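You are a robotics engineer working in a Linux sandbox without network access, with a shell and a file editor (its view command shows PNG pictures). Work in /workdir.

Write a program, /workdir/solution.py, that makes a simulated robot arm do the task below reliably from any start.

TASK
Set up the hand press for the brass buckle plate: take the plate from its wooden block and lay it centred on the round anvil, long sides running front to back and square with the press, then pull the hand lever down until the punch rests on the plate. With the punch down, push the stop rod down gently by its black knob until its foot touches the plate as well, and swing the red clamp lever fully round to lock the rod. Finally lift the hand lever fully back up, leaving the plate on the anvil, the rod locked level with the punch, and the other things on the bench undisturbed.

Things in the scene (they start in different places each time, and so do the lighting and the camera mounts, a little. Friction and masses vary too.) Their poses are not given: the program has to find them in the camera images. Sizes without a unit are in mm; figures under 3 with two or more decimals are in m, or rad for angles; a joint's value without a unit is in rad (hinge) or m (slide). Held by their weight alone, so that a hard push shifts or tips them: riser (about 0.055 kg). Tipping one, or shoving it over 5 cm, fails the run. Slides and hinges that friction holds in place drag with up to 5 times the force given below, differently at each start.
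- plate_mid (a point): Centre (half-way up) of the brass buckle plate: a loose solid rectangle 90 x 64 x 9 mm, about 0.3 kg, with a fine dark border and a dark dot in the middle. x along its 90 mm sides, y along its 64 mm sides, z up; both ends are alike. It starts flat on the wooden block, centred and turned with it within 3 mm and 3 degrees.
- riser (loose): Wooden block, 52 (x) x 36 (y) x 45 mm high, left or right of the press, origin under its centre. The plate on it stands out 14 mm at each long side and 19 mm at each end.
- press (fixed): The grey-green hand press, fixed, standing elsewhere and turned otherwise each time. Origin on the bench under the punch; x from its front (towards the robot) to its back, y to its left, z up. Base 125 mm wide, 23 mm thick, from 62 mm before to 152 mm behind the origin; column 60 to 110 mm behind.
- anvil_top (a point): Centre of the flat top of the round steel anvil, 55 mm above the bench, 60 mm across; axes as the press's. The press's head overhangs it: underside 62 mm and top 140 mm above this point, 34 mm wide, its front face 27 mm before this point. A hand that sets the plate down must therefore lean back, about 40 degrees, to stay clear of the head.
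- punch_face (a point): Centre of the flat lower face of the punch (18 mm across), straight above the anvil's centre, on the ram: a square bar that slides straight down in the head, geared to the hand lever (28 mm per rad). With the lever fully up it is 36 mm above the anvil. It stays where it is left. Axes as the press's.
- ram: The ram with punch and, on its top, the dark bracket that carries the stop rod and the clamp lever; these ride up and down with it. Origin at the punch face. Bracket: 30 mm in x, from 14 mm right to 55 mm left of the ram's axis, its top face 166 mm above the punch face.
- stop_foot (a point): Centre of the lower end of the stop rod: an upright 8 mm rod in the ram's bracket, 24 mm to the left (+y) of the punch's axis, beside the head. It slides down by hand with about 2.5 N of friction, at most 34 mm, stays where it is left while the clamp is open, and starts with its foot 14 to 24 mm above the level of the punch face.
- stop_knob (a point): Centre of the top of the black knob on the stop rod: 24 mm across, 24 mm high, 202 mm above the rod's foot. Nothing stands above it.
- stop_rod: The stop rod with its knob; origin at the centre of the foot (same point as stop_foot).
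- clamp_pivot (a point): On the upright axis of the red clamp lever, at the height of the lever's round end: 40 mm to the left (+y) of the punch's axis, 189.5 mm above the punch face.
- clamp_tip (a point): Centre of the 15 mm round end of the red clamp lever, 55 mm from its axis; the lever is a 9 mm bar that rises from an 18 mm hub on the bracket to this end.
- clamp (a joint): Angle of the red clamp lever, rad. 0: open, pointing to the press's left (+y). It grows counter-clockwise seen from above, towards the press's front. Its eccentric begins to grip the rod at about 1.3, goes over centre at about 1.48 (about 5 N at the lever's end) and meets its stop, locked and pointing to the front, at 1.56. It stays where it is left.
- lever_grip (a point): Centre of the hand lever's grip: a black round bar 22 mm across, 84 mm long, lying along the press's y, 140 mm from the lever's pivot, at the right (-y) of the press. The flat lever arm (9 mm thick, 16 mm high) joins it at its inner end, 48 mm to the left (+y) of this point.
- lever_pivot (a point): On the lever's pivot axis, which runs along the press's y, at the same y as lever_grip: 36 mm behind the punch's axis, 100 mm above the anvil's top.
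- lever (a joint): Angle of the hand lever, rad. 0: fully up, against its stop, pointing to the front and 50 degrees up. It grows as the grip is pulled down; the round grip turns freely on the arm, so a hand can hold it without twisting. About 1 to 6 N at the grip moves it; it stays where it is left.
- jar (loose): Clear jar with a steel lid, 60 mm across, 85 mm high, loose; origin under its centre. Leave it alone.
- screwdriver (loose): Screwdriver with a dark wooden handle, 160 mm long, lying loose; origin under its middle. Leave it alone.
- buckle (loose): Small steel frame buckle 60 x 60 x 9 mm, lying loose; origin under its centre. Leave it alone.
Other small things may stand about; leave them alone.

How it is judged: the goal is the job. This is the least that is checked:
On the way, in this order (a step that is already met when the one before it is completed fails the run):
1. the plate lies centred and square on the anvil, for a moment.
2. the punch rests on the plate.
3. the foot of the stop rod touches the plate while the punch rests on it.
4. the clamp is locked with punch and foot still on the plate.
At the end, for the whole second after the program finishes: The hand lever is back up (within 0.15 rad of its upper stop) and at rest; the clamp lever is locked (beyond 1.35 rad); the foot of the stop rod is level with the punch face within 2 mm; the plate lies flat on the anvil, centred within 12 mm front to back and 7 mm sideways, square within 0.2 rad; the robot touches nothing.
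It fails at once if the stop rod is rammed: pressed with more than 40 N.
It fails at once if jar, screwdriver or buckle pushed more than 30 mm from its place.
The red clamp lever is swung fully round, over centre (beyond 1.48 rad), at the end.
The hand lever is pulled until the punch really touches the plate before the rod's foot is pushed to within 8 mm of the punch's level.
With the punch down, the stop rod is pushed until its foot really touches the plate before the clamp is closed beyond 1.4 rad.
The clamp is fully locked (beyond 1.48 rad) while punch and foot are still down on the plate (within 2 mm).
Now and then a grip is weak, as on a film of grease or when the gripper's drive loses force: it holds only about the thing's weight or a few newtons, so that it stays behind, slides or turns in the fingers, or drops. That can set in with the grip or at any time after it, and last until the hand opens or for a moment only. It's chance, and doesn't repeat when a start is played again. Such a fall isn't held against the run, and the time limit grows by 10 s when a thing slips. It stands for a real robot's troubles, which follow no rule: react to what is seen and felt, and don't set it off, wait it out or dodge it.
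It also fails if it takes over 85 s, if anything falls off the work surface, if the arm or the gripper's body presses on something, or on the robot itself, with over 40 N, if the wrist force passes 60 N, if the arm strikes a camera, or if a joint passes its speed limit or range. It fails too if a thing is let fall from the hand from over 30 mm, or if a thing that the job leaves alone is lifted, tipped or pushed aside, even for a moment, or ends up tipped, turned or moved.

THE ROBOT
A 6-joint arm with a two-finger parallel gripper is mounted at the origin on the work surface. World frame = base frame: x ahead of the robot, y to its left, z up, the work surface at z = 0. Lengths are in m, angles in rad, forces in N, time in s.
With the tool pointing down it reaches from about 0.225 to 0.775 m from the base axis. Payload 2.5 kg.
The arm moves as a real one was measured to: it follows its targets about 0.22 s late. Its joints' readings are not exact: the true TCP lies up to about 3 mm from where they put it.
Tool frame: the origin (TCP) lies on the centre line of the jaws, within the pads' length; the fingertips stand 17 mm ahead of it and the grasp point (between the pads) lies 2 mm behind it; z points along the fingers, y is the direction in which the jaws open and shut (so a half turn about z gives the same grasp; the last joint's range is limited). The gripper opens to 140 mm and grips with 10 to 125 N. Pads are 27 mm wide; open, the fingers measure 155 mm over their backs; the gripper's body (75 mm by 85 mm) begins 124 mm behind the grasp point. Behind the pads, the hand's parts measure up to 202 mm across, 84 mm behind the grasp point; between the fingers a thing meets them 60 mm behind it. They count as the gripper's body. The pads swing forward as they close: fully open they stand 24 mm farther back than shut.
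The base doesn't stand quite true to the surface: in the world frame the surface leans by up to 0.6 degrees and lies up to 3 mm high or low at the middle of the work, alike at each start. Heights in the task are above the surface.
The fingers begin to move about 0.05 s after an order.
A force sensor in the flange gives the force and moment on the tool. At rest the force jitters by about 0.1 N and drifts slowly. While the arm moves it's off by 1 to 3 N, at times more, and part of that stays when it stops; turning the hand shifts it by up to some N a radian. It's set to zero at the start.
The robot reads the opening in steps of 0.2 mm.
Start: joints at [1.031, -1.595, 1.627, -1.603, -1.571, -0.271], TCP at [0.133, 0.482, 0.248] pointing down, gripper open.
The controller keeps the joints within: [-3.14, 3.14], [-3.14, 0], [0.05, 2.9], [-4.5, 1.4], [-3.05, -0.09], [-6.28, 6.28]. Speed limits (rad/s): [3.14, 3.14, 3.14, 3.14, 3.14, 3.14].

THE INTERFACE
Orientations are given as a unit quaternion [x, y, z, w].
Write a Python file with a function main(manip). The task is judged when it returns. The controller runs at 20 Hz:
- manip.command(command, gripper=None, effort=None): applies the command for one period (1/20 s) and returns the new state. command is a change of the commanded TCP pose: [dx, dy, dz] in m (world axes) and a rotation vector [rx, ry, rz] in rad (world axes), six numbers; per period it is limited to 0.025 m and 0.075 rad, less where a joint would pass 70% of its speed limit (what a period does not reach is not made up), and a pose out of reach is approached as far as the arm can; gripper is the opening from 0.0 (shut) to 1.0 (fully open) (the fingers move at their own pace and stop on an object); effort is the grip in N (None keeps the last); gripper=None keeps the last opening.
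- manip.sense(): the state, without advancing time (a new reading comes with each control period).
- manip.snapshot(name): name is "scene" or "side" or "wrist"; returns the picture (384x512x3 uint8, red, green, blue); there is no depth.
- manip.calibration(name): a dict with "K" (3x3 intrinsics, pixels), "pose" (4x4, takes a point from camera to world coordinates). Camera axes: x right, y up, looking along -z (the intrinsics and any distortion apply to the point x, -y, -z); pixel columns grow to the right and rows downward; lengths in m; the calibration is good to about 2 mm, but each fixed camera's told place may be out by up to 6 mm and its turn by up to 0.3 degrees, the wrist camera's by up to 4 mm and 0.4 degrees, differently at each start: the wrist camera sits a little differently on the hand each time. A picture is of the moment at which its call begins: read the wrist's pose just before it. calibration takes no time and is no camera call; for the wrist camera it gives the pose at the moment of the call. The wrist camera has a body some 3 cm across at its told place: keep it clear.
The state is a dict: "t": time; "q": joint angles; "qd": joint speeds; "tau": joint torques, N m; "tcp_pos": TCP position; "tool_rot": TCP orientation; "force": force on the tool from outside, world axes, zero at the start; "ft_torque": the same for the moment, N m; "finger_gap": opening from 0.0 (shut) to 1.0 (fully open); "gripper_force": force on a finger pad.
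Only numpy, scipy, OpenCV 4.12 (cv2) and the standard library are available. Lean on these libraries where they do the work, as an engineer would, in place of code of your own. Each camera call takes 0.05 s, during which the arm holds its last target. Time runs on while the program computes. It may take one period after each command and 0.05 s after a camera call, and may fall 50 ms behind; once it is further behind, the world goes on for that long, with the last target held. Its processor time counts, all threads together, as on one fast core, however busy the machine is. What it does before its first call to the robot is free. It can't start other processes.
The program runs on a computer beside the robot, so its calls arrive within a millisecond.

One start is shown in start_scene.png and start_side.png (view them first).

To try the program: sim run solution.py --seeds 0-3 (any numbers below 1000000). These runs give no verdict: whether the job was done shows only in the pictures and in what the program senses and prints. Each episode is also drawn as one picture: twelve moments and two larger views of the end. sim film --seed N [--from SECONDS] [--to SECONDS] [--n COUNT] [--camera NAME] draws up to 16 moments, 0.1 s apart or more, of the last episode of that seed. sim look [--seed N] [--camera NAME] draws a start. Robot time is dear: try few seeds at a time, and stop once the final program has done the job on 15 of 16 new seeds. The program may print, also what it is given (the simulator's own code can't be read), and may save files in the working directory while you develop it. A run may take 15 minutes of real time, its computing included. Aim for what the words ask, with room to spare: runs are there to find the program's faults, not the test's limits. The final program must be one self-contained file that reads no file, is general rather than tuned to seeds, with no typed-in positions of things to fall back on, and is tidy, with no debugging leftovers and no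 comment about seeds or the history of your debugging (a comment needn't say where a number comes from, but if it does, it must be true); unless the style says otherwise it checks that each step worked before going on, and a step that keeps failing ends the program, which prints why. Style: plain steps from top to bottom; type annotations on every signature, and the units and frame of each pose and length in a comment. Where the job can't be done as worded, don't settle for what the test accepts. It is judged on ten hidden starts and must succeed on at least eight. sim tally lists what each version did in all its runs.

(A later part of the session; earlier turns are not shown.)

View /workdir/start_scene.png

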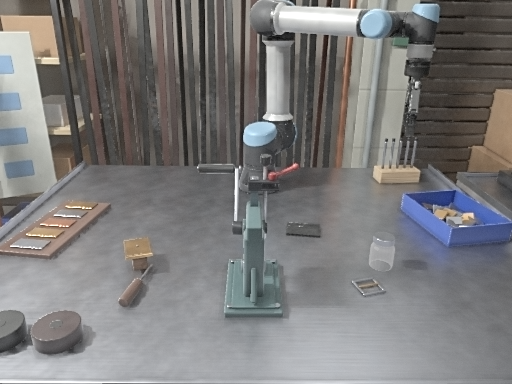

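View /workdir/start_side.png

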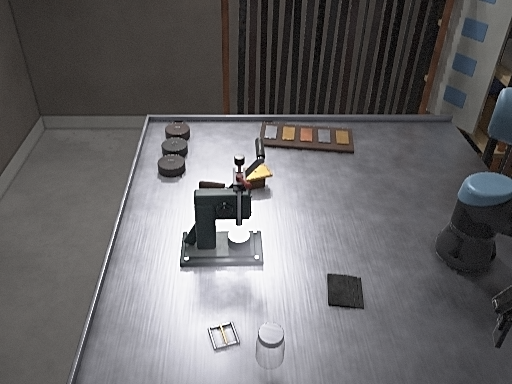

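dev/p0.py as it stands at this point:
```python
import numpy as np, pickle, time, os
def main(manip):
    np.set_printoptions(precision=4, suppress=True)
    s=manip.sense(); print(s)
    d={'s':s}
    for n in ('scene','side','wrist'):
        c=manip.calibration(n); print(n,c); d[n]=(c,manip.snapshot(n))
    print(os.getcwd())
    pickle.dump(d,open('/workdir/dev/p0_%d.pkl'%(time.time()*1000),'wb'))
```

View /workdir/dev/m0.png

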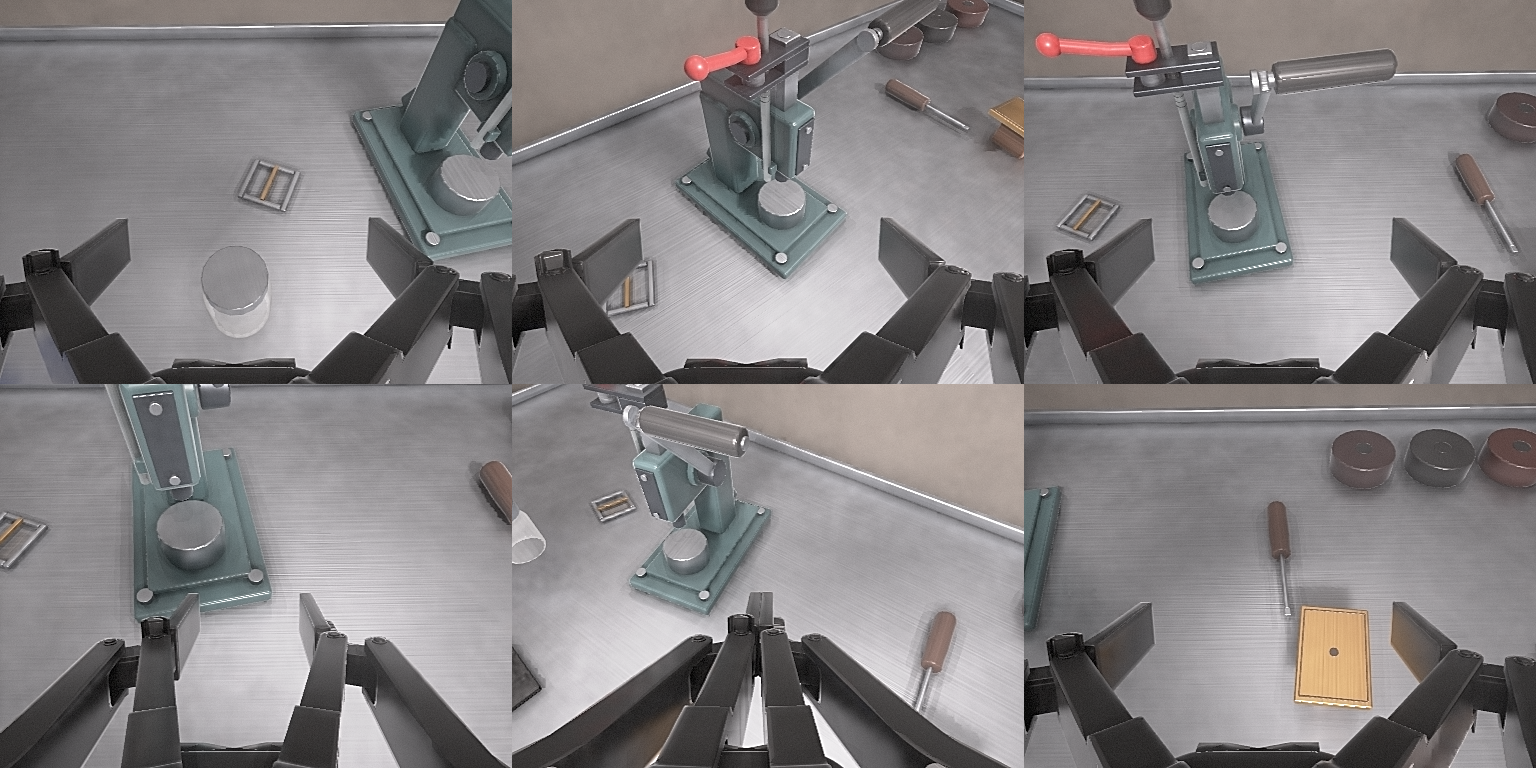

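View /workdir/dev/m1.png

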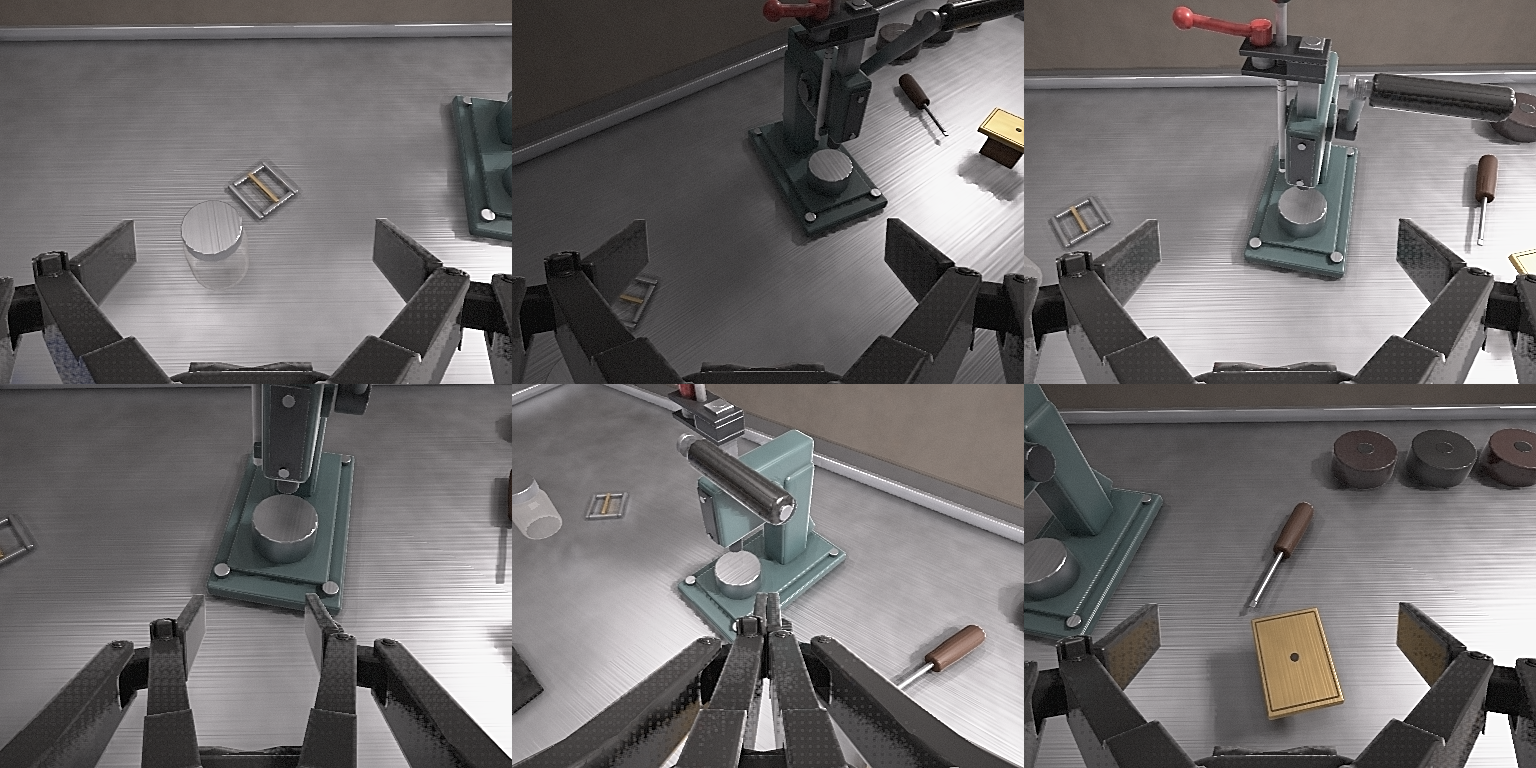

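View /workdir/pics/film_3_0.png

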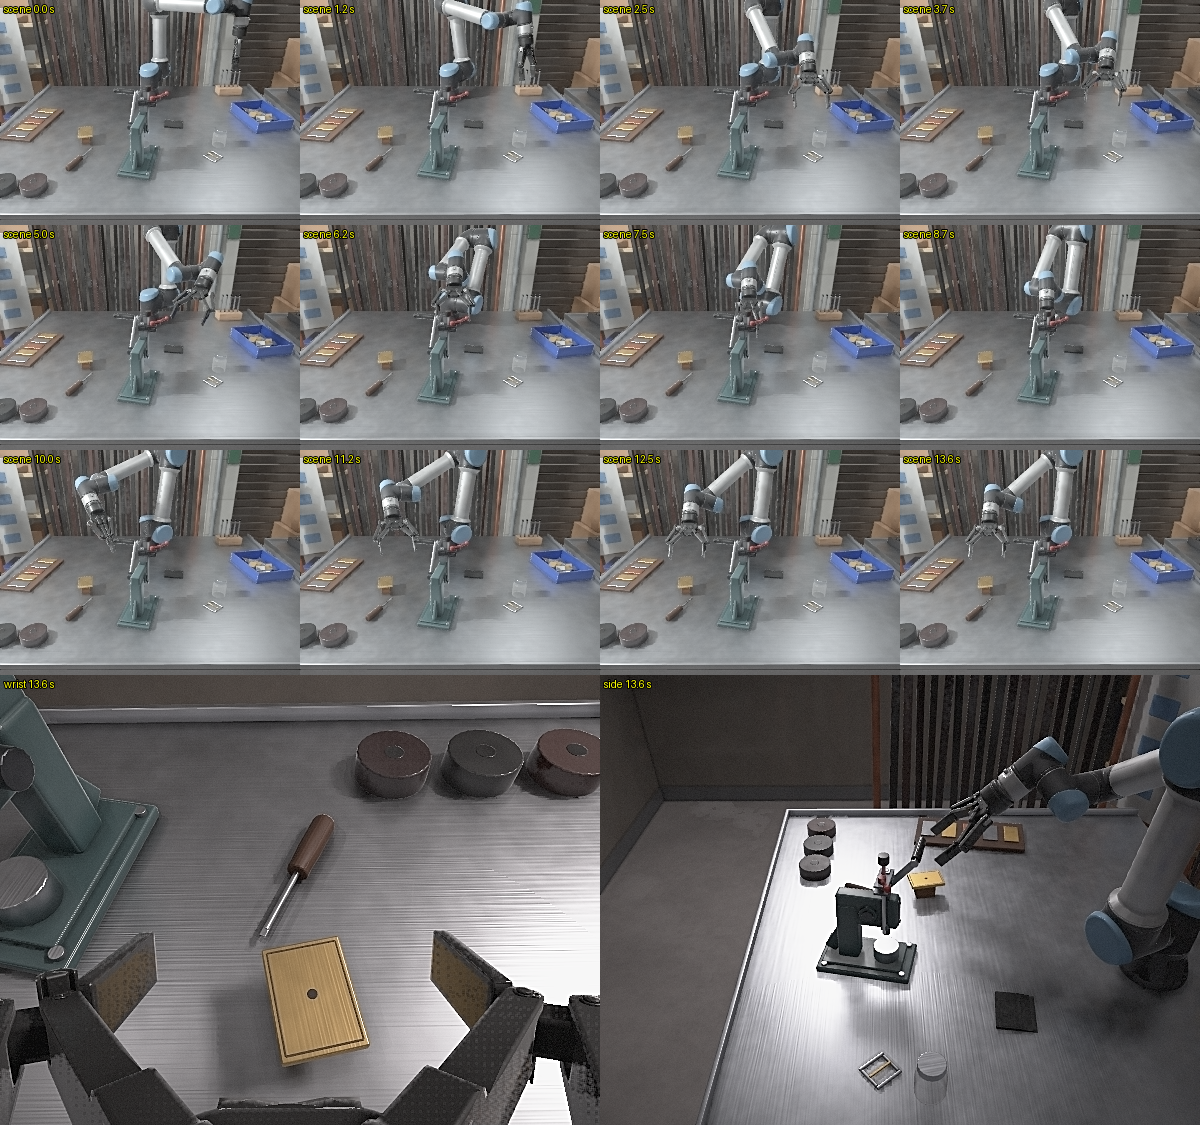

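```bash
cd /workdir; cat > dev/z.py <<'E'
import pickle,glob,cv2,numpy as np
fs=sorted(glob.glob('dev/p1_*.pkl'))
sh=pickle.load(open(fs[0],'rb'))[0]
def crop(i,x,y,w,h,k): return cv2.resize(sh[i][2][y:y+h,x:x+w,::-1],None,fx=k,fy=k,interpolation=cv2.INTER_CUBIC)
cv2.imwrite('dev/z0.png',np.hstack([crop(4,150,0,260,300,3),crop(7,70,0,240,300,3)]))
cv2.imwrite('dev/z1.png',np.hstack([crop(5,0,0,380,300,3),crop(6,100,0,180,300,3)]))
E
python3 dev/z.py
```

View /workdir/dev/z0.png

View /workdir/dev/z1.png

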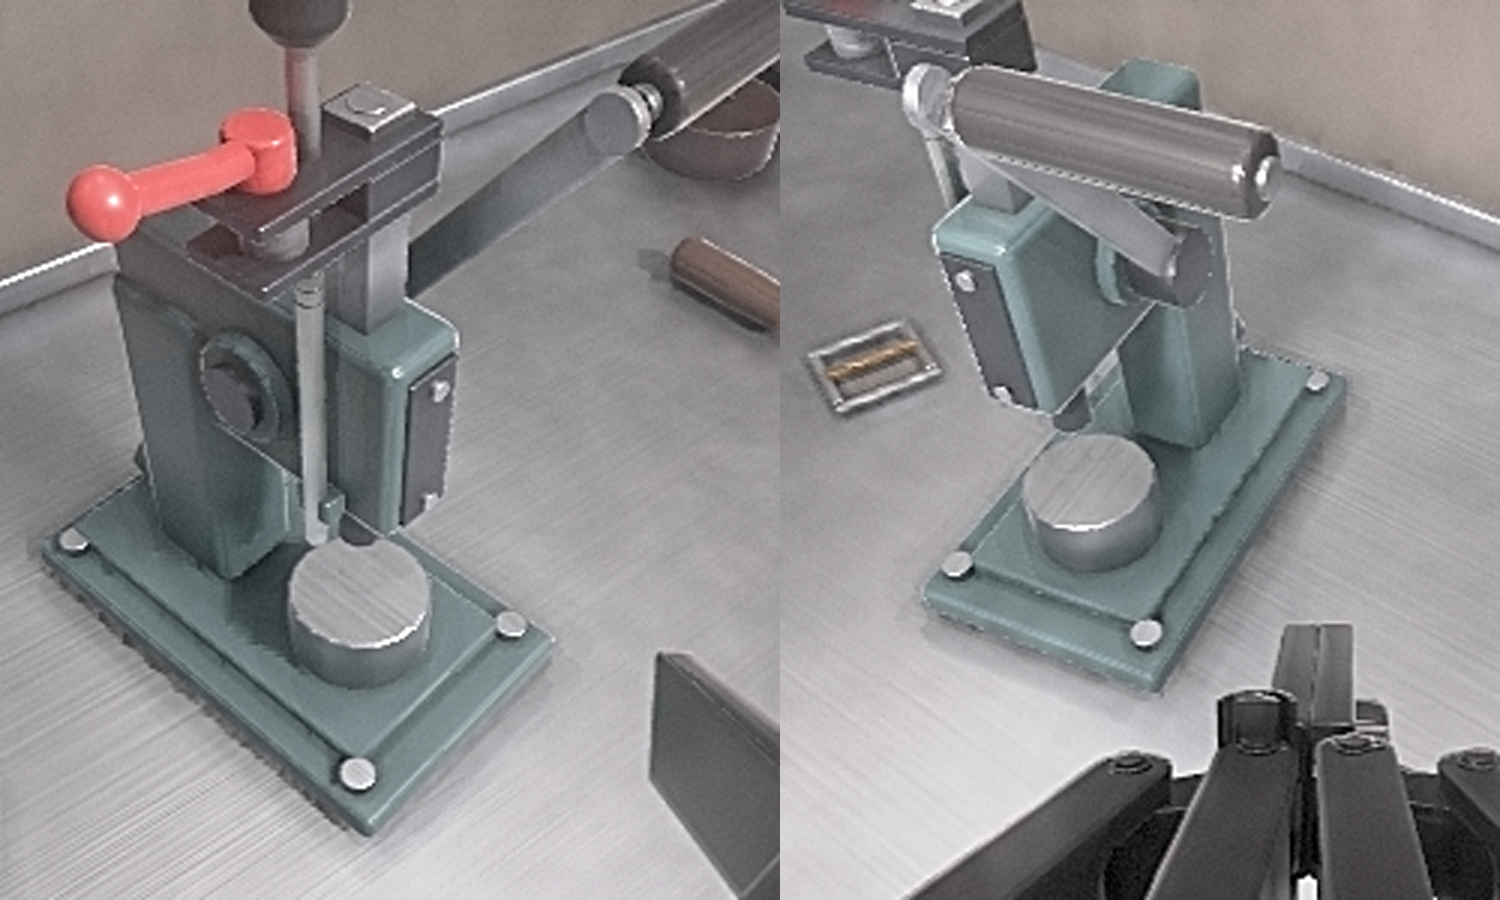

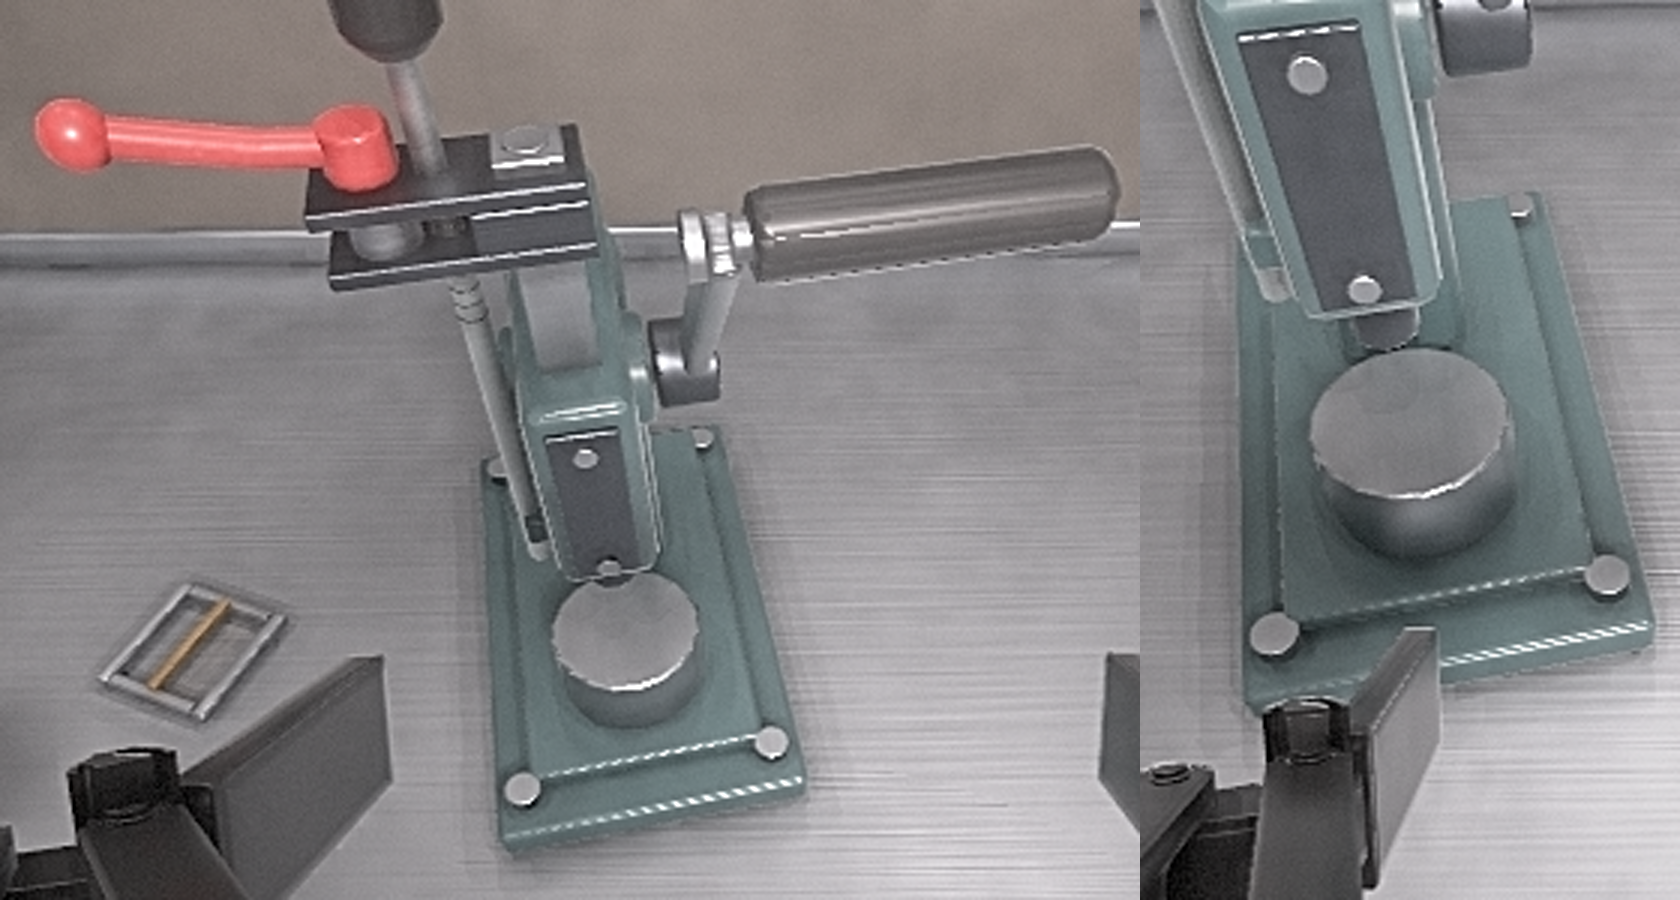

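```bash
cd /workdir; cat > dev/ba.py <<'E'
import pickle,glob,cv2,numpy as np
from scipy.spatial.transform import Rotation as R
from scipy.optimize import least_squares
np.set_printoptions(precision=4,suppress=True)
fs=sorted(glob.glob('dev/p1_*.pkl'))
sh=pickle.load(open(fs[0],'rb'))[0]
for f in fs:
    n,c,im,s=pickle.load(open(f,'rb'))[0][4]
    Rt=R.from_quat(s['tool_rot']); print(c['K'].ravel(),Rt.inv().apply(c['pose'][:3,3]-s['tcp_pos']),Rt.inv().as_matrix()@c['pose'][:3,:3])
off={4:(150,0),7:(70-260,0),5:(0,0),6:(100-380,0)}
obs={'anvil':{4:(360,592),7:(1090,481),5:(626,631),6:(1409,424)},
'bFL':{4:(357,773),7:(957,563),5:(522,789),6:(1274,633)},
'bFR':{4:(511,623),7:(1146,632),5:(771,742),6:(1606,575)},
'bBL':{4:(74,539)},'bBR':{7:(1317,380),5:(703,437),6:(1520,206)},
'ball':{4:(103,203),5:(73,135)},
's1':{4:(441,387),7:(964,280),5:(585,458),6:(1306,75)},
's2':{4:(431,501),7:(1003,394),5:(609,568),6:(1364,290)},
'gend':{7:(1268,176),5:(1116,190)},'gin':{4:(655,98),5:(752,233),7:(957,108)},
'cFL':{4:(370,836),5:(508,853)},'cFR':{7:(1158,692),5:(805,797),6:(1652,648)},
'ramtop':{4:(366,102),5:(526,140)}}
def proj(i,P,x):
    c=sh[i][1]; T=c['pose']; q=(P-T[:3,3])@T[:3,:3]; q=R.from_rotvec(x[3:6]).apply(q-x[:3])
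    K=c['K']; return np.array([K[0,0]*q[0]/-q[2]+K[0,2],K[1,1]*q[1]/q[2]+K[1,2]])
names=['s1','s2','gend','gin','cFL','cFR','ramtop']
def pts(x):
    bx,by,bz,bb=x[10:14]
    d={'anvil':(0,0,.055),'bFL':(bx,by,bz),'bFR':(bx,-by,bz),'bBL':(bb,by,bz),'bBR':(bb,-by,bz),'ball':(0,.095,.055+.036+.1895)}
    for k,n in enumerate(names): d[n]=x[14+3*k:17+3*k]
    return d
def res(x):
    r=[];d=pts(x)
    for n,o in obs.items():
        P=R.from_euler('z',x[9]).apply(d[n])+x[6:9]
        for i,uv in o.items(): r+=list(proj(i,P,x)-((np.array(uv)+.5)/3-.5+off[i]))
    return np.r_[r,x[:3]/.003*.5,x[3:6]/.005*.5]
x0=np.r_[np.zeros(6),.65,0,0,0,-.05,.05,.02,.14,np.tile([0,0,.1],7)]
o=least_squares(res,x0); x=o.x; print(x[:14]); print(o.fun.round(1))
for k,v in pts(x).items(): print(k,np.array(v))
E
python3 dev/ba.py
```

```text
[354.2281   0.     259.2795   0.     354.2281 191.5292   0.       0.
   1.    ] [ 0.0705  0.004  -0.2068] [[ 0.0001  0.978   0.2085]
 [ 1.      0.0001 -0.0008]
 [-0.0008  0.2085 -0.978 ]]
[354.2281   0.     259.2795   0.     354.2281 191.5292   0.       0.
   1.    ] [ 0.0705  0.004  -0.2068] [[ 0.0001  0.978   0.2085]
 [ 1.      0.0001 -0.0008]
 [-0.0008  0.2085 -0.978 ]]
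[ 0.0045 -0.0058 -0.007   0.0029 -0.0016  0.0032  0.6094  0.0533 -0.0081
  0.21   -0.0398  0.0511  0.0187  0.14  ]
[ 3.2 -0.4 -3.1  0.7 -0.   1.1  0.4  1.6 -0.1 -0.1 -0.1  0.  -0.2 -0.1
 -0.   1.  -0.3 -0.7  1.   0.3  0.3 -0.5  0.8  0.   0.2  0.2 -1.  -0.3
 -1.2  0.1 -1.3 -0.1 -3.2 -0.4  2.7 -1.4  0.3  0.5  0.2 -0.3 -0.1 -0.4
  0.   0.1  0.1 -0.3  0.  -0.4 -0.3 -0.4  0.1  0.7  0.  -0.   0.   0.
  1.1 -0.4 -1.3  1.8  1.6 -1.6  0.1  0.2  0.  -0.2 -0.3  0.9 -0.1 -0.8
 -0.1 -0.1 -0.1 -0.3 -0.   0.3  0.7 -1.  -1.2  0.3 -0.2  0.3]
anvil [0.    0.    0.055]
bFL [-0.0398  0.0511  0.0187]
bFR [-0.0398 -0.0511  0.0187]
bBL [0.14   0.0511 0.0187]
bBR [ 0.14   -0.0511  0.0187]
ball [0.     0.095  0.2805]
s1 [-0.0255  0.0004  0.1821]
s2 [-0.026   0.0003  0.131 ]
gend [-0.0509 -0.1319  0.2664]
gin [-0.0505 -0.0454  0.2661]
cFL [-0.0567  0.0612 -0.0003]
cFR [-0.057  -0.0614 -0.0012]
ramtop [0.0089 0.0001 0.2613]
```

```bash
cd /workdir; sed -i "s/names=\['s1'/names=['ball','s1'/; s/np.tile(\[0,0,.1\],7)/np.tile([0,0,.1],8)/" dev/ba.py; cat >> dev/ba.py <<'E'
# pad tip corners in the tool frame, with corrected camera
def ray(i,uv):
    n,c,im,s=sh[i]; K=c['K']; T=c['pose']; uv=(np.array(uv)+.5)/3-.5+off[i]
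    d=R.from_rotvec(x[3:6]).inv().apply([(uv[0]-K[0,2])/K[0,0],-(uv[1]-K[1,2])/K[1,1],-1])
    Rt=R.from_quat(s['tool_rot']).inv()
    return Rt.apply(T[:3,3]+T[:3,:3]@x[:3]-s['tcp_pos']),Rt.apply(T[:3,:3]@d),s['finger_gap']
for i,uv in [(5,(383,656)),(5,(1107,653)),(5,(392,783)),(5,(1099,778)),(7,(1318,625)),(6,(1435,628))]:
    o,d,g=ray(i,uv); print(g,[ (o+d*(xx-o[0])/d[0]) for xx in (.0135,-.0135)])
E
python3 dev/ba.py
```

```text
[354.2281   0.     259.2795   0.     354.2281 191.5292   0.       0.
   1.    ] [ 0.0705  0.004  -0.2068] [[ 0.0001  0.978   0.2085]
 [ 1.      0.0001 -0.0008]
 [-0.0008  0.2085 -0.978 ]]
[354.2281   0.     259.2795   0.     354.2281 191.5292   0.       0.
   1.    ] [ 0.0705  0.004  -0.2068] [[ 0.0001  0.978   0.2085]
 [ 1.      0.0001 -0.0008]
 [-0.0008  0.2085 -0.978 ]]
[ 0.0012 -0.0028  0.0008 -0.0056  0.0021  0.0128  0.6153  0.056  -0.0016
  0.1901 -0.0452  0.0507  0.0235  0.1357]
[-0.1 -0.4 -0.2  0.5 -0.  -0.4  0.5  0.1 -0.3 -0.1  0.1  0.  -0.2 -0.4
 -0.5  0.3 -0.1  0.   0.3  0.4  0.  -0.   0.2  0.3  0.5 -0.5 -0.2  0.1
 -0.4  0.2 -0.5 -0.2 -0.  -0.1 -0.   0.1  0.2  0.6  0.2  0.3 -0.1 -0.3
 -0.  -0.3  0.1 -0.2  0.   0.  -0.2 -0.4  0.   0.3 -0.1  0.2 -0.  -0.2
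  1.  -0.5 -1.2  1.3  1.3 -1.   0.1  0.3  0.  -0.3 -0.3  1.   0.  -0.6
 -0.2 -0.3 -0.1 -0.3 -0.   0.3  0.2 -0.5  0.1 -0.6  0.2  1.3]
anvil [0.    0.    0.055]
bFL [-0.0452  0.0507  0.0235]
bFR [-0.0452 -0.0507  0.0235]
bBL [0.1357 0.0507 0.0235]
bBR [ 0.1357 -0.0507  0.0235]
ball [-0.0113  0.0954  0.2853]
s1 [-0.0313  0.0001  0.1855]
s2 [-0.0317 -0.      0.1346]
gend [-0.0554 -0.133   0.2691]
gin [-0.0562 -0.0462  0.2693]
cFL [-0.0623  0.0605  0.0047]
cFR [-0.0615 -0.0617  0.0032]
ramtop [0.0027 0.0001 0.2649]
0.9997499999999999 [array([ 0.0135, -0.0689, -0.0152]), array([-0.0135, -0.1055,  0.0805])]
0.9997499999999999 [array([ 0.0135,  0.0661, -0.0195]), array([-0.0135,  0.0963,  0.074 ])]
0.9997499999999999 [array([ 0.0135, -0.0456, -0.0765]), array([-0.0135, -0.0708, -0.0113])]
0.9997499999999999 [array([ 0.0135,  0.047 , -0.078 ]), array([-0.0135,  0.0677, -0.0136])]
0.0 [array([ 0.0135, -0.0007,  0.0047]), array([-0.0135, -0.0036,  0.1102])]
0.45725 [array([ 0.0135, -0.0321,  0.0039]), array([-0.0135, -0.0506,  0.109 ])]
```

```bash
cd /workdir; cat > dev/p0.py <<'E'
import numpy as np, pickle, time
def main(manip):
    sh=[]
    for n in ('scene','side','wrist'):
        sh.append((n,manip.calibration(n),manip.snapshot(n),manip.sense()))
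    f='/workdir/dev/p0_%d.pkl'%(time.time()*1000); print(f)
    pickle.dump((sh,[]),open(f,'wb'))
E
rm dev/p0_*.pkl; sim run dev/p0.py --seeds 2-15 | grep -E "seed.*ran|pkl" | paste - -
python3 - <<'E'
import pickle,glob,numpy as np
np.set_printoptions(precision=2,suppress=True,linewidth=150)
sh,log=pickle.load(open(sorted(glob.glob('dev/p1_*.pkl'))[0],'rb'))
t=np.array([l[0]['t'] for l in log]);p=np.array([l[0]['tcp_pos'] for l in log]);c=np.array([l[1] for l in log]);f=np.array([l[0]['force'] for l in log])
for i in range(128,165): print(round(t[i],2),c[i,2]*1e3,round(p[i,2]*1e3,2),f[i],round(log[i][0]['finger_gap']*140,1))
A=np.stack([np.diff(c[130-k:162-k,2]) for k in range(10)],1)
from scipy.optimize import nnls
print(nnls(A,np.diff(p[130:162,2])))
E
```

```text
seed 2: ran (1.45 s)	    /workdir/dev/p0_1799217460479.pkl
seed 3: ran (1.45 s)	    /workdir/dev/p0_1799217460681.pkl
seed 4: ran (1.45 s)	    /workdir/dev/p0_1799217460659.pkl
seed 5: ran (1.45 s)	    /workdir/dev/p0_1799217460651.pkl
seed 6: ran (1.45 s)	    /workdir/dev/p0_1799217466012.pkl
seed 7: ran (1.45 s)	    /workdir/dev/p0_1799217466665.pkl
seed 8: ran (1.45 s)	    /workdir/dev/p0_1799217466643.pkl
seed 9: ran (1.45 s)	    /workdir/dev/p0_1799217466707.pkl
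seed 10: ran (1.45 s)	    /workdir/dev/p0_1799217470680.pkl
seed 11: ran (1.45 s)	    /workdir/dev/p0_1799217470484.pkl
seed 12: ran (1.45 s)	    /workdir/dev/p0_1799217471151.pkl
seed 13: ran (1.45 s)	    /workdir/dev/p0_1799217471823.pkl
seed 14: ran (1.45 s)	    /workdir/dev/p0_1799217474302.pkl
seed 15: ran (1.45 s)	    /workdir/dev/p0_1799217476949.pkl
6.7 220.0 219.91 [-9.51  0.64 -4.57] 140.0
6.75 220.0 219.93 [-9.3   0.93 -4.58] 140.0
6.85 219.13 220.0 [-9.33  0.96 -4.58] 140.0
6.9 216.64 219.95 [-9.03  0.86 -4.83] 130.0
6.95 212.71 219.65 [-9.17  1.09 -4.43] 117.6
7.0 207.52 218.8 [-9.    0.66 -4.05] 105.2
7.05 201.25 217.1 [-8.9   0.14 -4.62] 92.7
7.1 194.08 214.32 [-10.27   0.41  -3.86] 80.1
7.15 186.19000000000003 210.66 [-9.94  1.07 -3.75] 67.7
7.2 177.76 205.92 [-10.45   0.18  -3.97] 64.2
7.25 168.97 200.22 [-10.47   0.22  -4.13] 64.0
7.3 160.0 193.68 [-10.14  -0.4   -4.57] 64.0
7.35 151.03 186.44 [-10.74  -0.51  -3.76] 64.0
7.4 142.24 178.65 [-9.8   0.03 -3.98] 64.0
7.45 133.80999999999997 170.48 [-9.67  0.57 -3.18] 64.0
7.5 125.92000000000003 162.08 [-9.81  0.12 -3.21] 64.0
7.55 118.75000000000001 153.65 [-10.11  -0.44  -4.11] 64.0
7.6 112.47999999999999 145.34 [-9.76  0.49 -4.57] 64.0
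7.65 107.29 137.33 [-9.96 -0.57 -4.  ] 64.0
7.7 103.36000000000001 129.81 [-9.67 -0.17 -3.84] 64.0
7.75 100.87 122.95 [-9.74 -0.78 -3.26] 64.0
7.8 100.0 116.92 [-10.15   0.08  -3.39] 64.0
7.85 100.0 111.93 [-10.08   0.9   -4.41] 64.0
7.9 100.0 108.11 [-9.77  0.22 -4.29] 64.0
7.95 100.0 105.33 [-8.94 -0.01 -3.71] 64.0
8.0 100.0 103.46 [-9.43  0.37 -3.53] 64.0
8.05 100.0 102.23 [-9.97  0.63 -3.9 ] 64.0
8.1 100.0 101.43 [-9.87  0.34 -3.37] 64.0
8.15 100.0 100.91 [-9.6   0.53 -3.35] 64.0
8.2 100.0 100.58 [-9.43  0.75 -3.66] 64.0
8.25 100.0 100.4 [-9.83  0.53 -3.62] 64.0
8.3 100.0 100.26 [-9.83  0.39 -3.31] 64.0
8.4 100.44825072886297 100.1 [-9.62  0.39 -3.38] 64.0
8.45 101.74927113702624 100.08 [-9.55  0.62 -3.81] 54.1
8.5 103.83746355685132 100.2 [-9.39  0.71 -3.56] 41.7
8.55 106.6472303206997 100.61 [-9.88  1.14 -3.65] 29.1
8.6 110.11297376093295 101.45 [-10.08   1.75  -4.46] 16.6
(array([0.  , 0.05, 0.24, 0.1 , 0.32, 0.  , 0.15, 0.01, 0.  , 0.12]), 0.00028692288080316733)
```

```bash
cd /workdir; cat > dev/ch.py <<'E'
import pickle,glob,cv2,numpy as np
fs=sorted(glob.glob('dev/p0_*.pkl'))
rows=[]
for k in (2,3,10,11,12):
    sh=pickle.load(open(fs[k],'rb'))[0]; r=[]
    for i,(x,y) in ((0,(100,130)),(1,(120,110))):
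        im=sh[i][2][y:y+220,x:x+320]; L=np.log(cv2.GaussianBlur(im.astype(np.float32),(0,0),1)+12)
        g=L[...,1]-L[...,0]
        r+=[im[:,:,::-1],cv2.cvtColor(np.clip(128+g*400,0,255).astype(np.uint8),cv2.COLOR_GRAY2BGR)]
    rows.append(np.hstack(r))
cv2.imwrite('dev/m.png',np.vstack(rows))
sh=pickle.load(open(sorted(glob.glob('dev/p1_*.pkl'))[1],'rb'))[0]; rows=[]
for i in (4,5,8):
    im=sh[i][2]; L=np.log(cv2.GaussianBlur(im.astype(np.float32),(0,0),.7)+12)
    rows.append(np.hstack([np.clip(128+(L[...,1]-L[...,0])*400,0,255),np.clip(128+(L[...,0]-L[...,2])*150,0,255),np.clip((L.mean(2)-2.5)*80,0,255)]))
cv2.imwrite('dev/m1.png',np.vstack(rows).astype(np.uint8))
E
python3 dev/ch.py
```

View /workdir/dev/m.png

View /workdir/dev/m1.png

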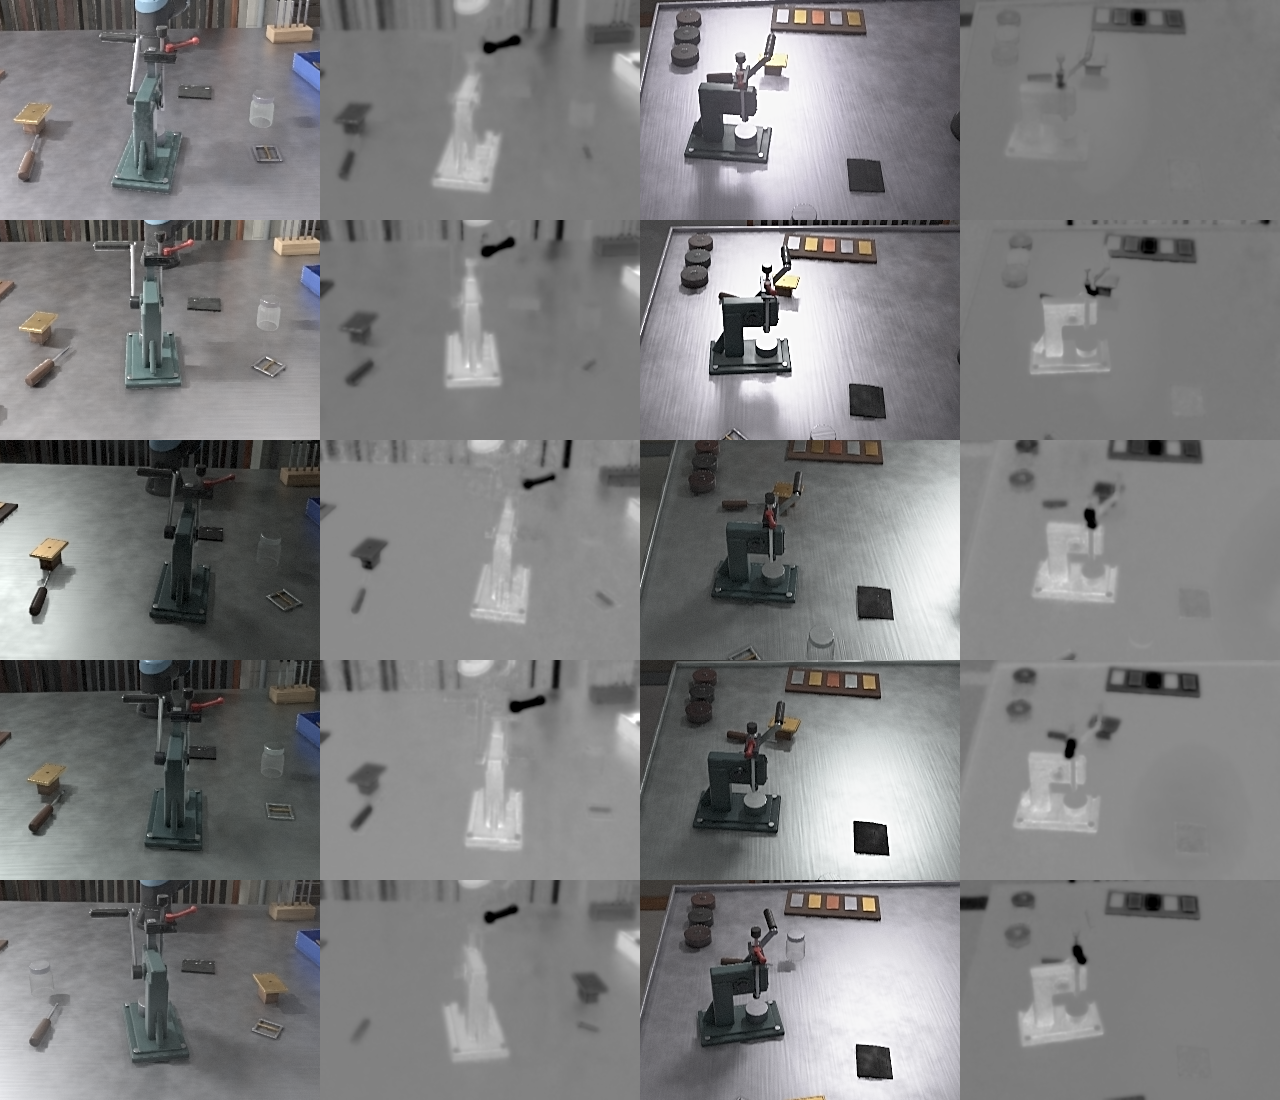

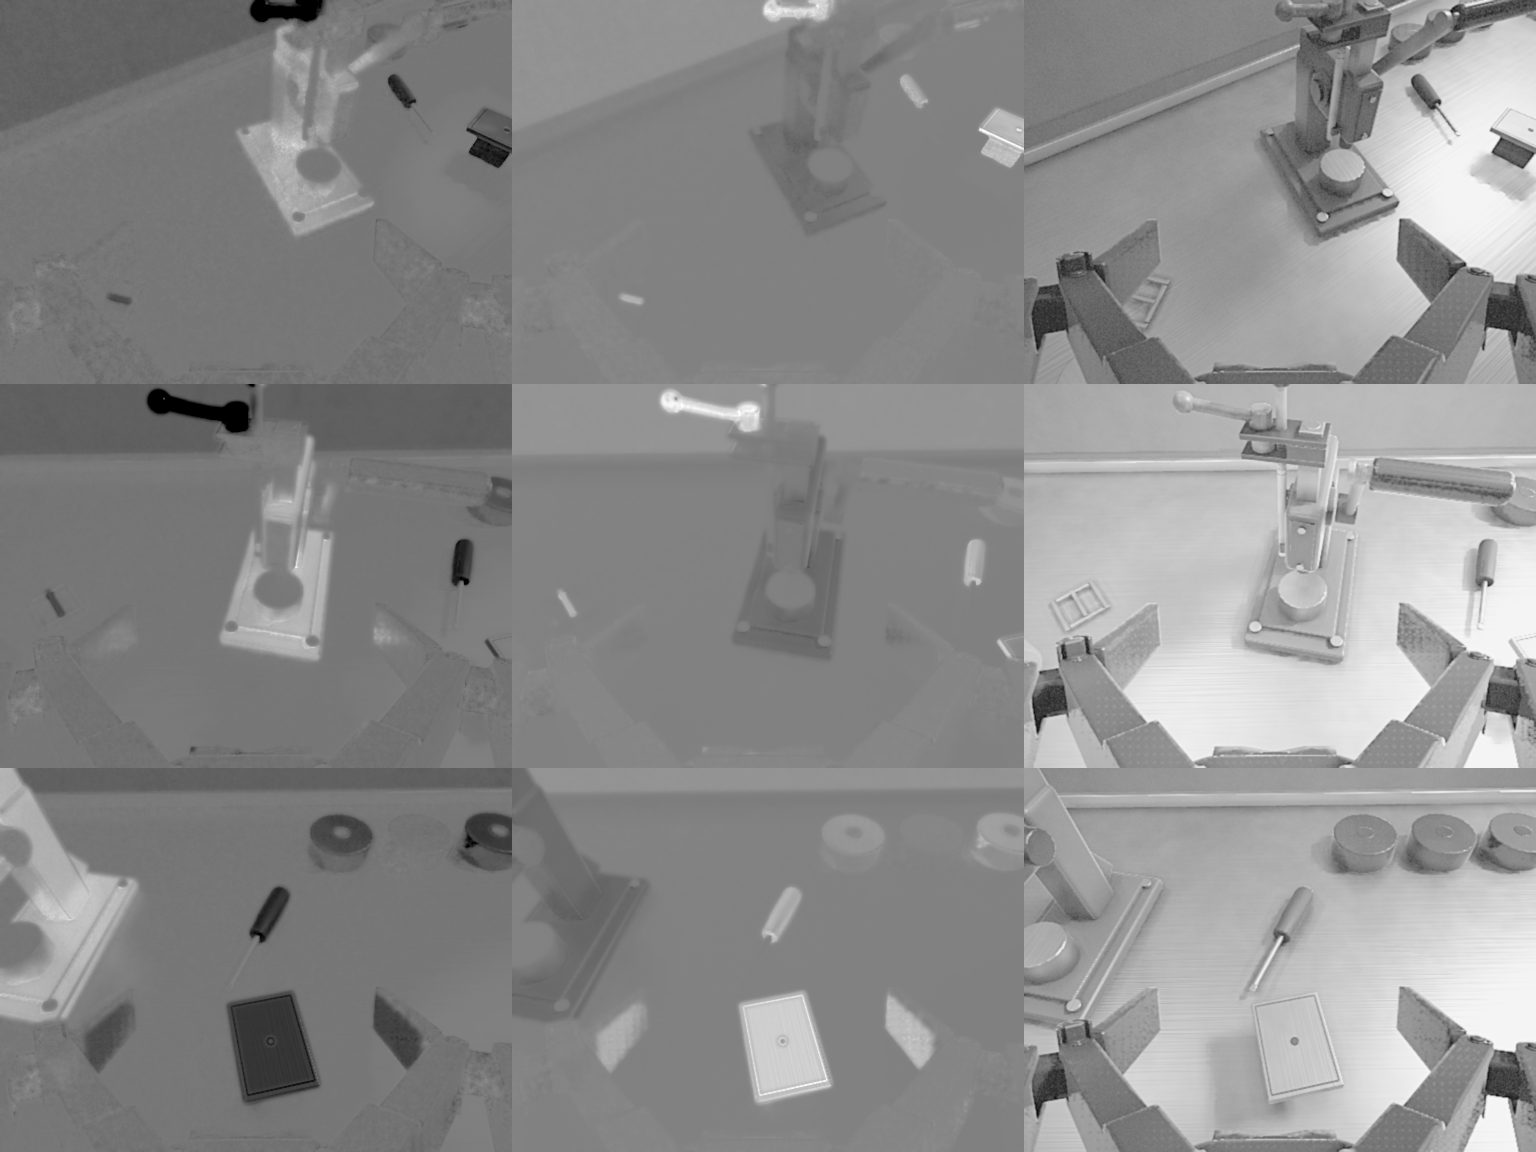

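```bash
cd /workdir; cat > dev/vis.py <<'E'
from __future__ import annotations

from dataclasses import dataclass, replace
from typing import Any, Callable, Sequence

import cv2
import numpy as np
from scipy.optimize import least_squares
from scipy.spatial.transform import Rotation

cv2.setNumThreads(1)
Array = np.ndarray


def pose(xyz: Sequence[float] = (0, 0, 0), rotvec: Sequence[float] = (0, 0, 0)) -> Array:
    """4x4 pose from a position (m) and a rotation vector (rad)."""
    out = np.eye(4)
    out[:3, :3] = cv2.Rodrigues(np.array(rotvec, float))[0]
    out[:3, 3] = xyz
    return out


def apply(frame: Array, points: Array) -> Array:
    return np.asarray(points) @ frame[:3, :3].T + frame[:3, 3]


@dataclass
class View:
    channels: dict[str, Array]
    K: Array
    camera: Array

    def project(self, points: Array) -> Array:
        local = (points - self.camera[:3, 3]) @ self.camera[:3, :3] * (1, -1, -1)
        return (local @ self.K.T)[..., :2] / local[..., 2:]

    def sample(self, channel: str, pixels: Array) -> Array:
        return cv2.remap(self.channels[channel], pixels.astype(np.float32), None,
                         cv2.INTER_LINEAR, borderMode=cv2.BORDER_REPLICATE)


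def make_view(image: Array, calibration: dict) -> View:
    red, green, blue = cv2.split(cv2.log(cv2.GaussianBlur(image.astype(np.float32), (0, 0), 0.7) + 12))
    channels = {"light": red, "green": green - red, "yellow": np.minimum(red, green) - blue,
                "red": red - np.maximum(green, blue)}
    return View(channels, np.array(calibration["K"]), np.array(calibration["pose"]))


def find_rectangle(views, channel, full, size, height, centre, reach, cell, yaws, allowed=None):
    """Best rectangle of a colour in a level plane."""
    steps = np.arange(-reach, reach, cell)
    x, y = np.meshgrid(centre[0] + steps, centre[1] + steps)
    grid = np.dstack([x, y, np.full_like(x, height)])
    total, count = np.zeros(x.shape, np.float32), np.zeros(x.shape, np.float32)
    for view in views:
        pixels = view.project(grid)
        seen = ((pixels >= 0) & (pixels <= (511, 383))).all(axis=2)
        values = view.sample(channel, pixels)
        if seen.any():
            total += seen * np.clip((values - np.median(values[seen])) / full, 0, 1)
            count += seen
    plan = total / np.maximum(count, 1)
    margin = 0.015
    half = np.ceil((np.hypot(*size) / 2 + 1.5 * margin) / cell)
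    u, v = np.meshgrid(*[np.arange(-half, half + 1) * cell] * 2)
    best = (-1.0, np.eye(4))
    for yaw in yaws:
        outside = np.maximum(abs(u * np.cos(yaw) + v * np.sin(yaw)) - size[0] / 2,
                             abs(v * np.cos(yaw) - u * np.sin(yaw)) - size[1] / 2)
        inner = np.clip(0.5 - outside / cell, 0, 1)
        ring = np.clip(0.5 - (outside - margin) / cell, 0, 1) - inner
        score = cv2.filter2D(plan, -1, inner / inner.sum() - ring / ring.sum(), borderType=cv2.BORDER_CONSTANT)
        if allowed is not None:
            score[~allowed(grid)] = -1
        _, peak, _, (col, row) = cv2.minMaxLoc(score)
        if peak > best[0]:
            best = (peak, pose(grid[row, col], (0, 0, yaw)))
    return best
E
cat > dev/t1.py <<'E'
import sys; sys.path.insert(0,'dev')
from vis import *
import pickle,glob,time
fs=sorted(glob.glob('dev/p1_*.pkl'))+sorted(glob.glob('dev/p0_*.pkl')); ims=[]
def box(im,v,T,s):
    c=np.array([[1,1,0],[1,-1,0],[-1,-1,0],[-1,1,0]])*[s[0]/2,s[1]/2,0]
    cv2.polylines(im,[v.project(apply(T,c)).round().astype(np.int32)],True,(0,0,255),1)
for f in fs:
    sh=pickle.load(open(f,'rb'))[0]; t=time.process_time()
    vs=[make_view(s[2],s[1]) for s in sh[:2]]
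    s,T=find_rectangle(vs,'green',.15,(.214,.125),.012,(.55,0),.4,.005,np.radians(np.arange(-45,46,3)))
    P=T@pose((-.045,0,-.012))
    s2,T2=find_rectangle(vs,'yellow',.4,(.09,.064),.052,P[:2,3],.45,.005,np.radians(np.arange(-90,90,10)))
    yaw=lambda T:np.degrees(np.arctan2(T[1,0],T[0,0])).round()
    print(round(s,2),P[:2,3].round(3),yaw(P),'|',round(s2,2),T2[:2,3].round(3),yaw(T2),round(time.process_time()-t,2))
    im=sh[0][2][:,:,::-1].copy(); box(im,vs[0],T,(.214,.125)); box(im,vs[0],T2,(.09,.064)); ims.append(im[140:340,60:460])
cv2.imwrite('dev/m.png',np.vstack([np.hstack(ims[i:i+4]) for i in range(0,16,4)]))
E
python3 dev/t1.py
```

View /workdir/dev/m.png

```text
0.47 [0.611 0.063] 9.0 | 0.42 [ 0.506 -0.327] -90.0 0.55
0.34 [ 0.616 -0.026] -12.0 | 0.46 [ 0.511 -0.291] 10.0 0.53
0.43 [ 0.616 -0.018] -9.0 | 0.37 [ 0.506 -0.293] -10.0 0.52
0.56 [0.635 0.04 ] -6.0 | 0.63 [0.48 0.29] -20.0 0.52
0.38 [ 0.641 -0.003] -9.0 | 0.29 [ 0.526 -0.303] 70.0 0.52
0.49 [ 0.6  -0.03] 0.0 | 0.38 [ 0.52  -0.325] 70.0 0.54
0.57 [ 0.615 -0.018] -3.0 | 0.57 [0.56  0.307] -10.0 0.52
0.31 [0.625 0.06 ] 6.0 | 0.51 [0.545 0.285] 0.0 0.51
0.43 [0.625 0.05 ] -6.0 | 0.36 [ 0.535 -0.31 ] 10.0 0.51
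0.41 [ 0.64 -0.02] 6.0 | 0.56 [0.535 0.325] 20.0 0.51
0.36 [ 0.601 -0.006] -12.0 | 0.52 [0.486 0.309] -10.0 0.51
0.3 [ 0.651 -0.033] -9.0 | 0.44 [ 0.506 -0.283] 10.0 0.5
0.49 [0.611 0.057] -9.0 | 0.39 [ 0.561 -0.293] -90.0 0.5
0.52 [0.635 0.045] -6.0 | 0.44 [ 0.525 -0.28 ] 70.0 0.51
0.53 [ 0.636 -0.012] 9.0 | 0.58 [0.531 0.298] 10.0 0.51
0.53 [0.621 0.044] -12.0 | 0.59 [0.521 0.279] -10.0 0.53
```

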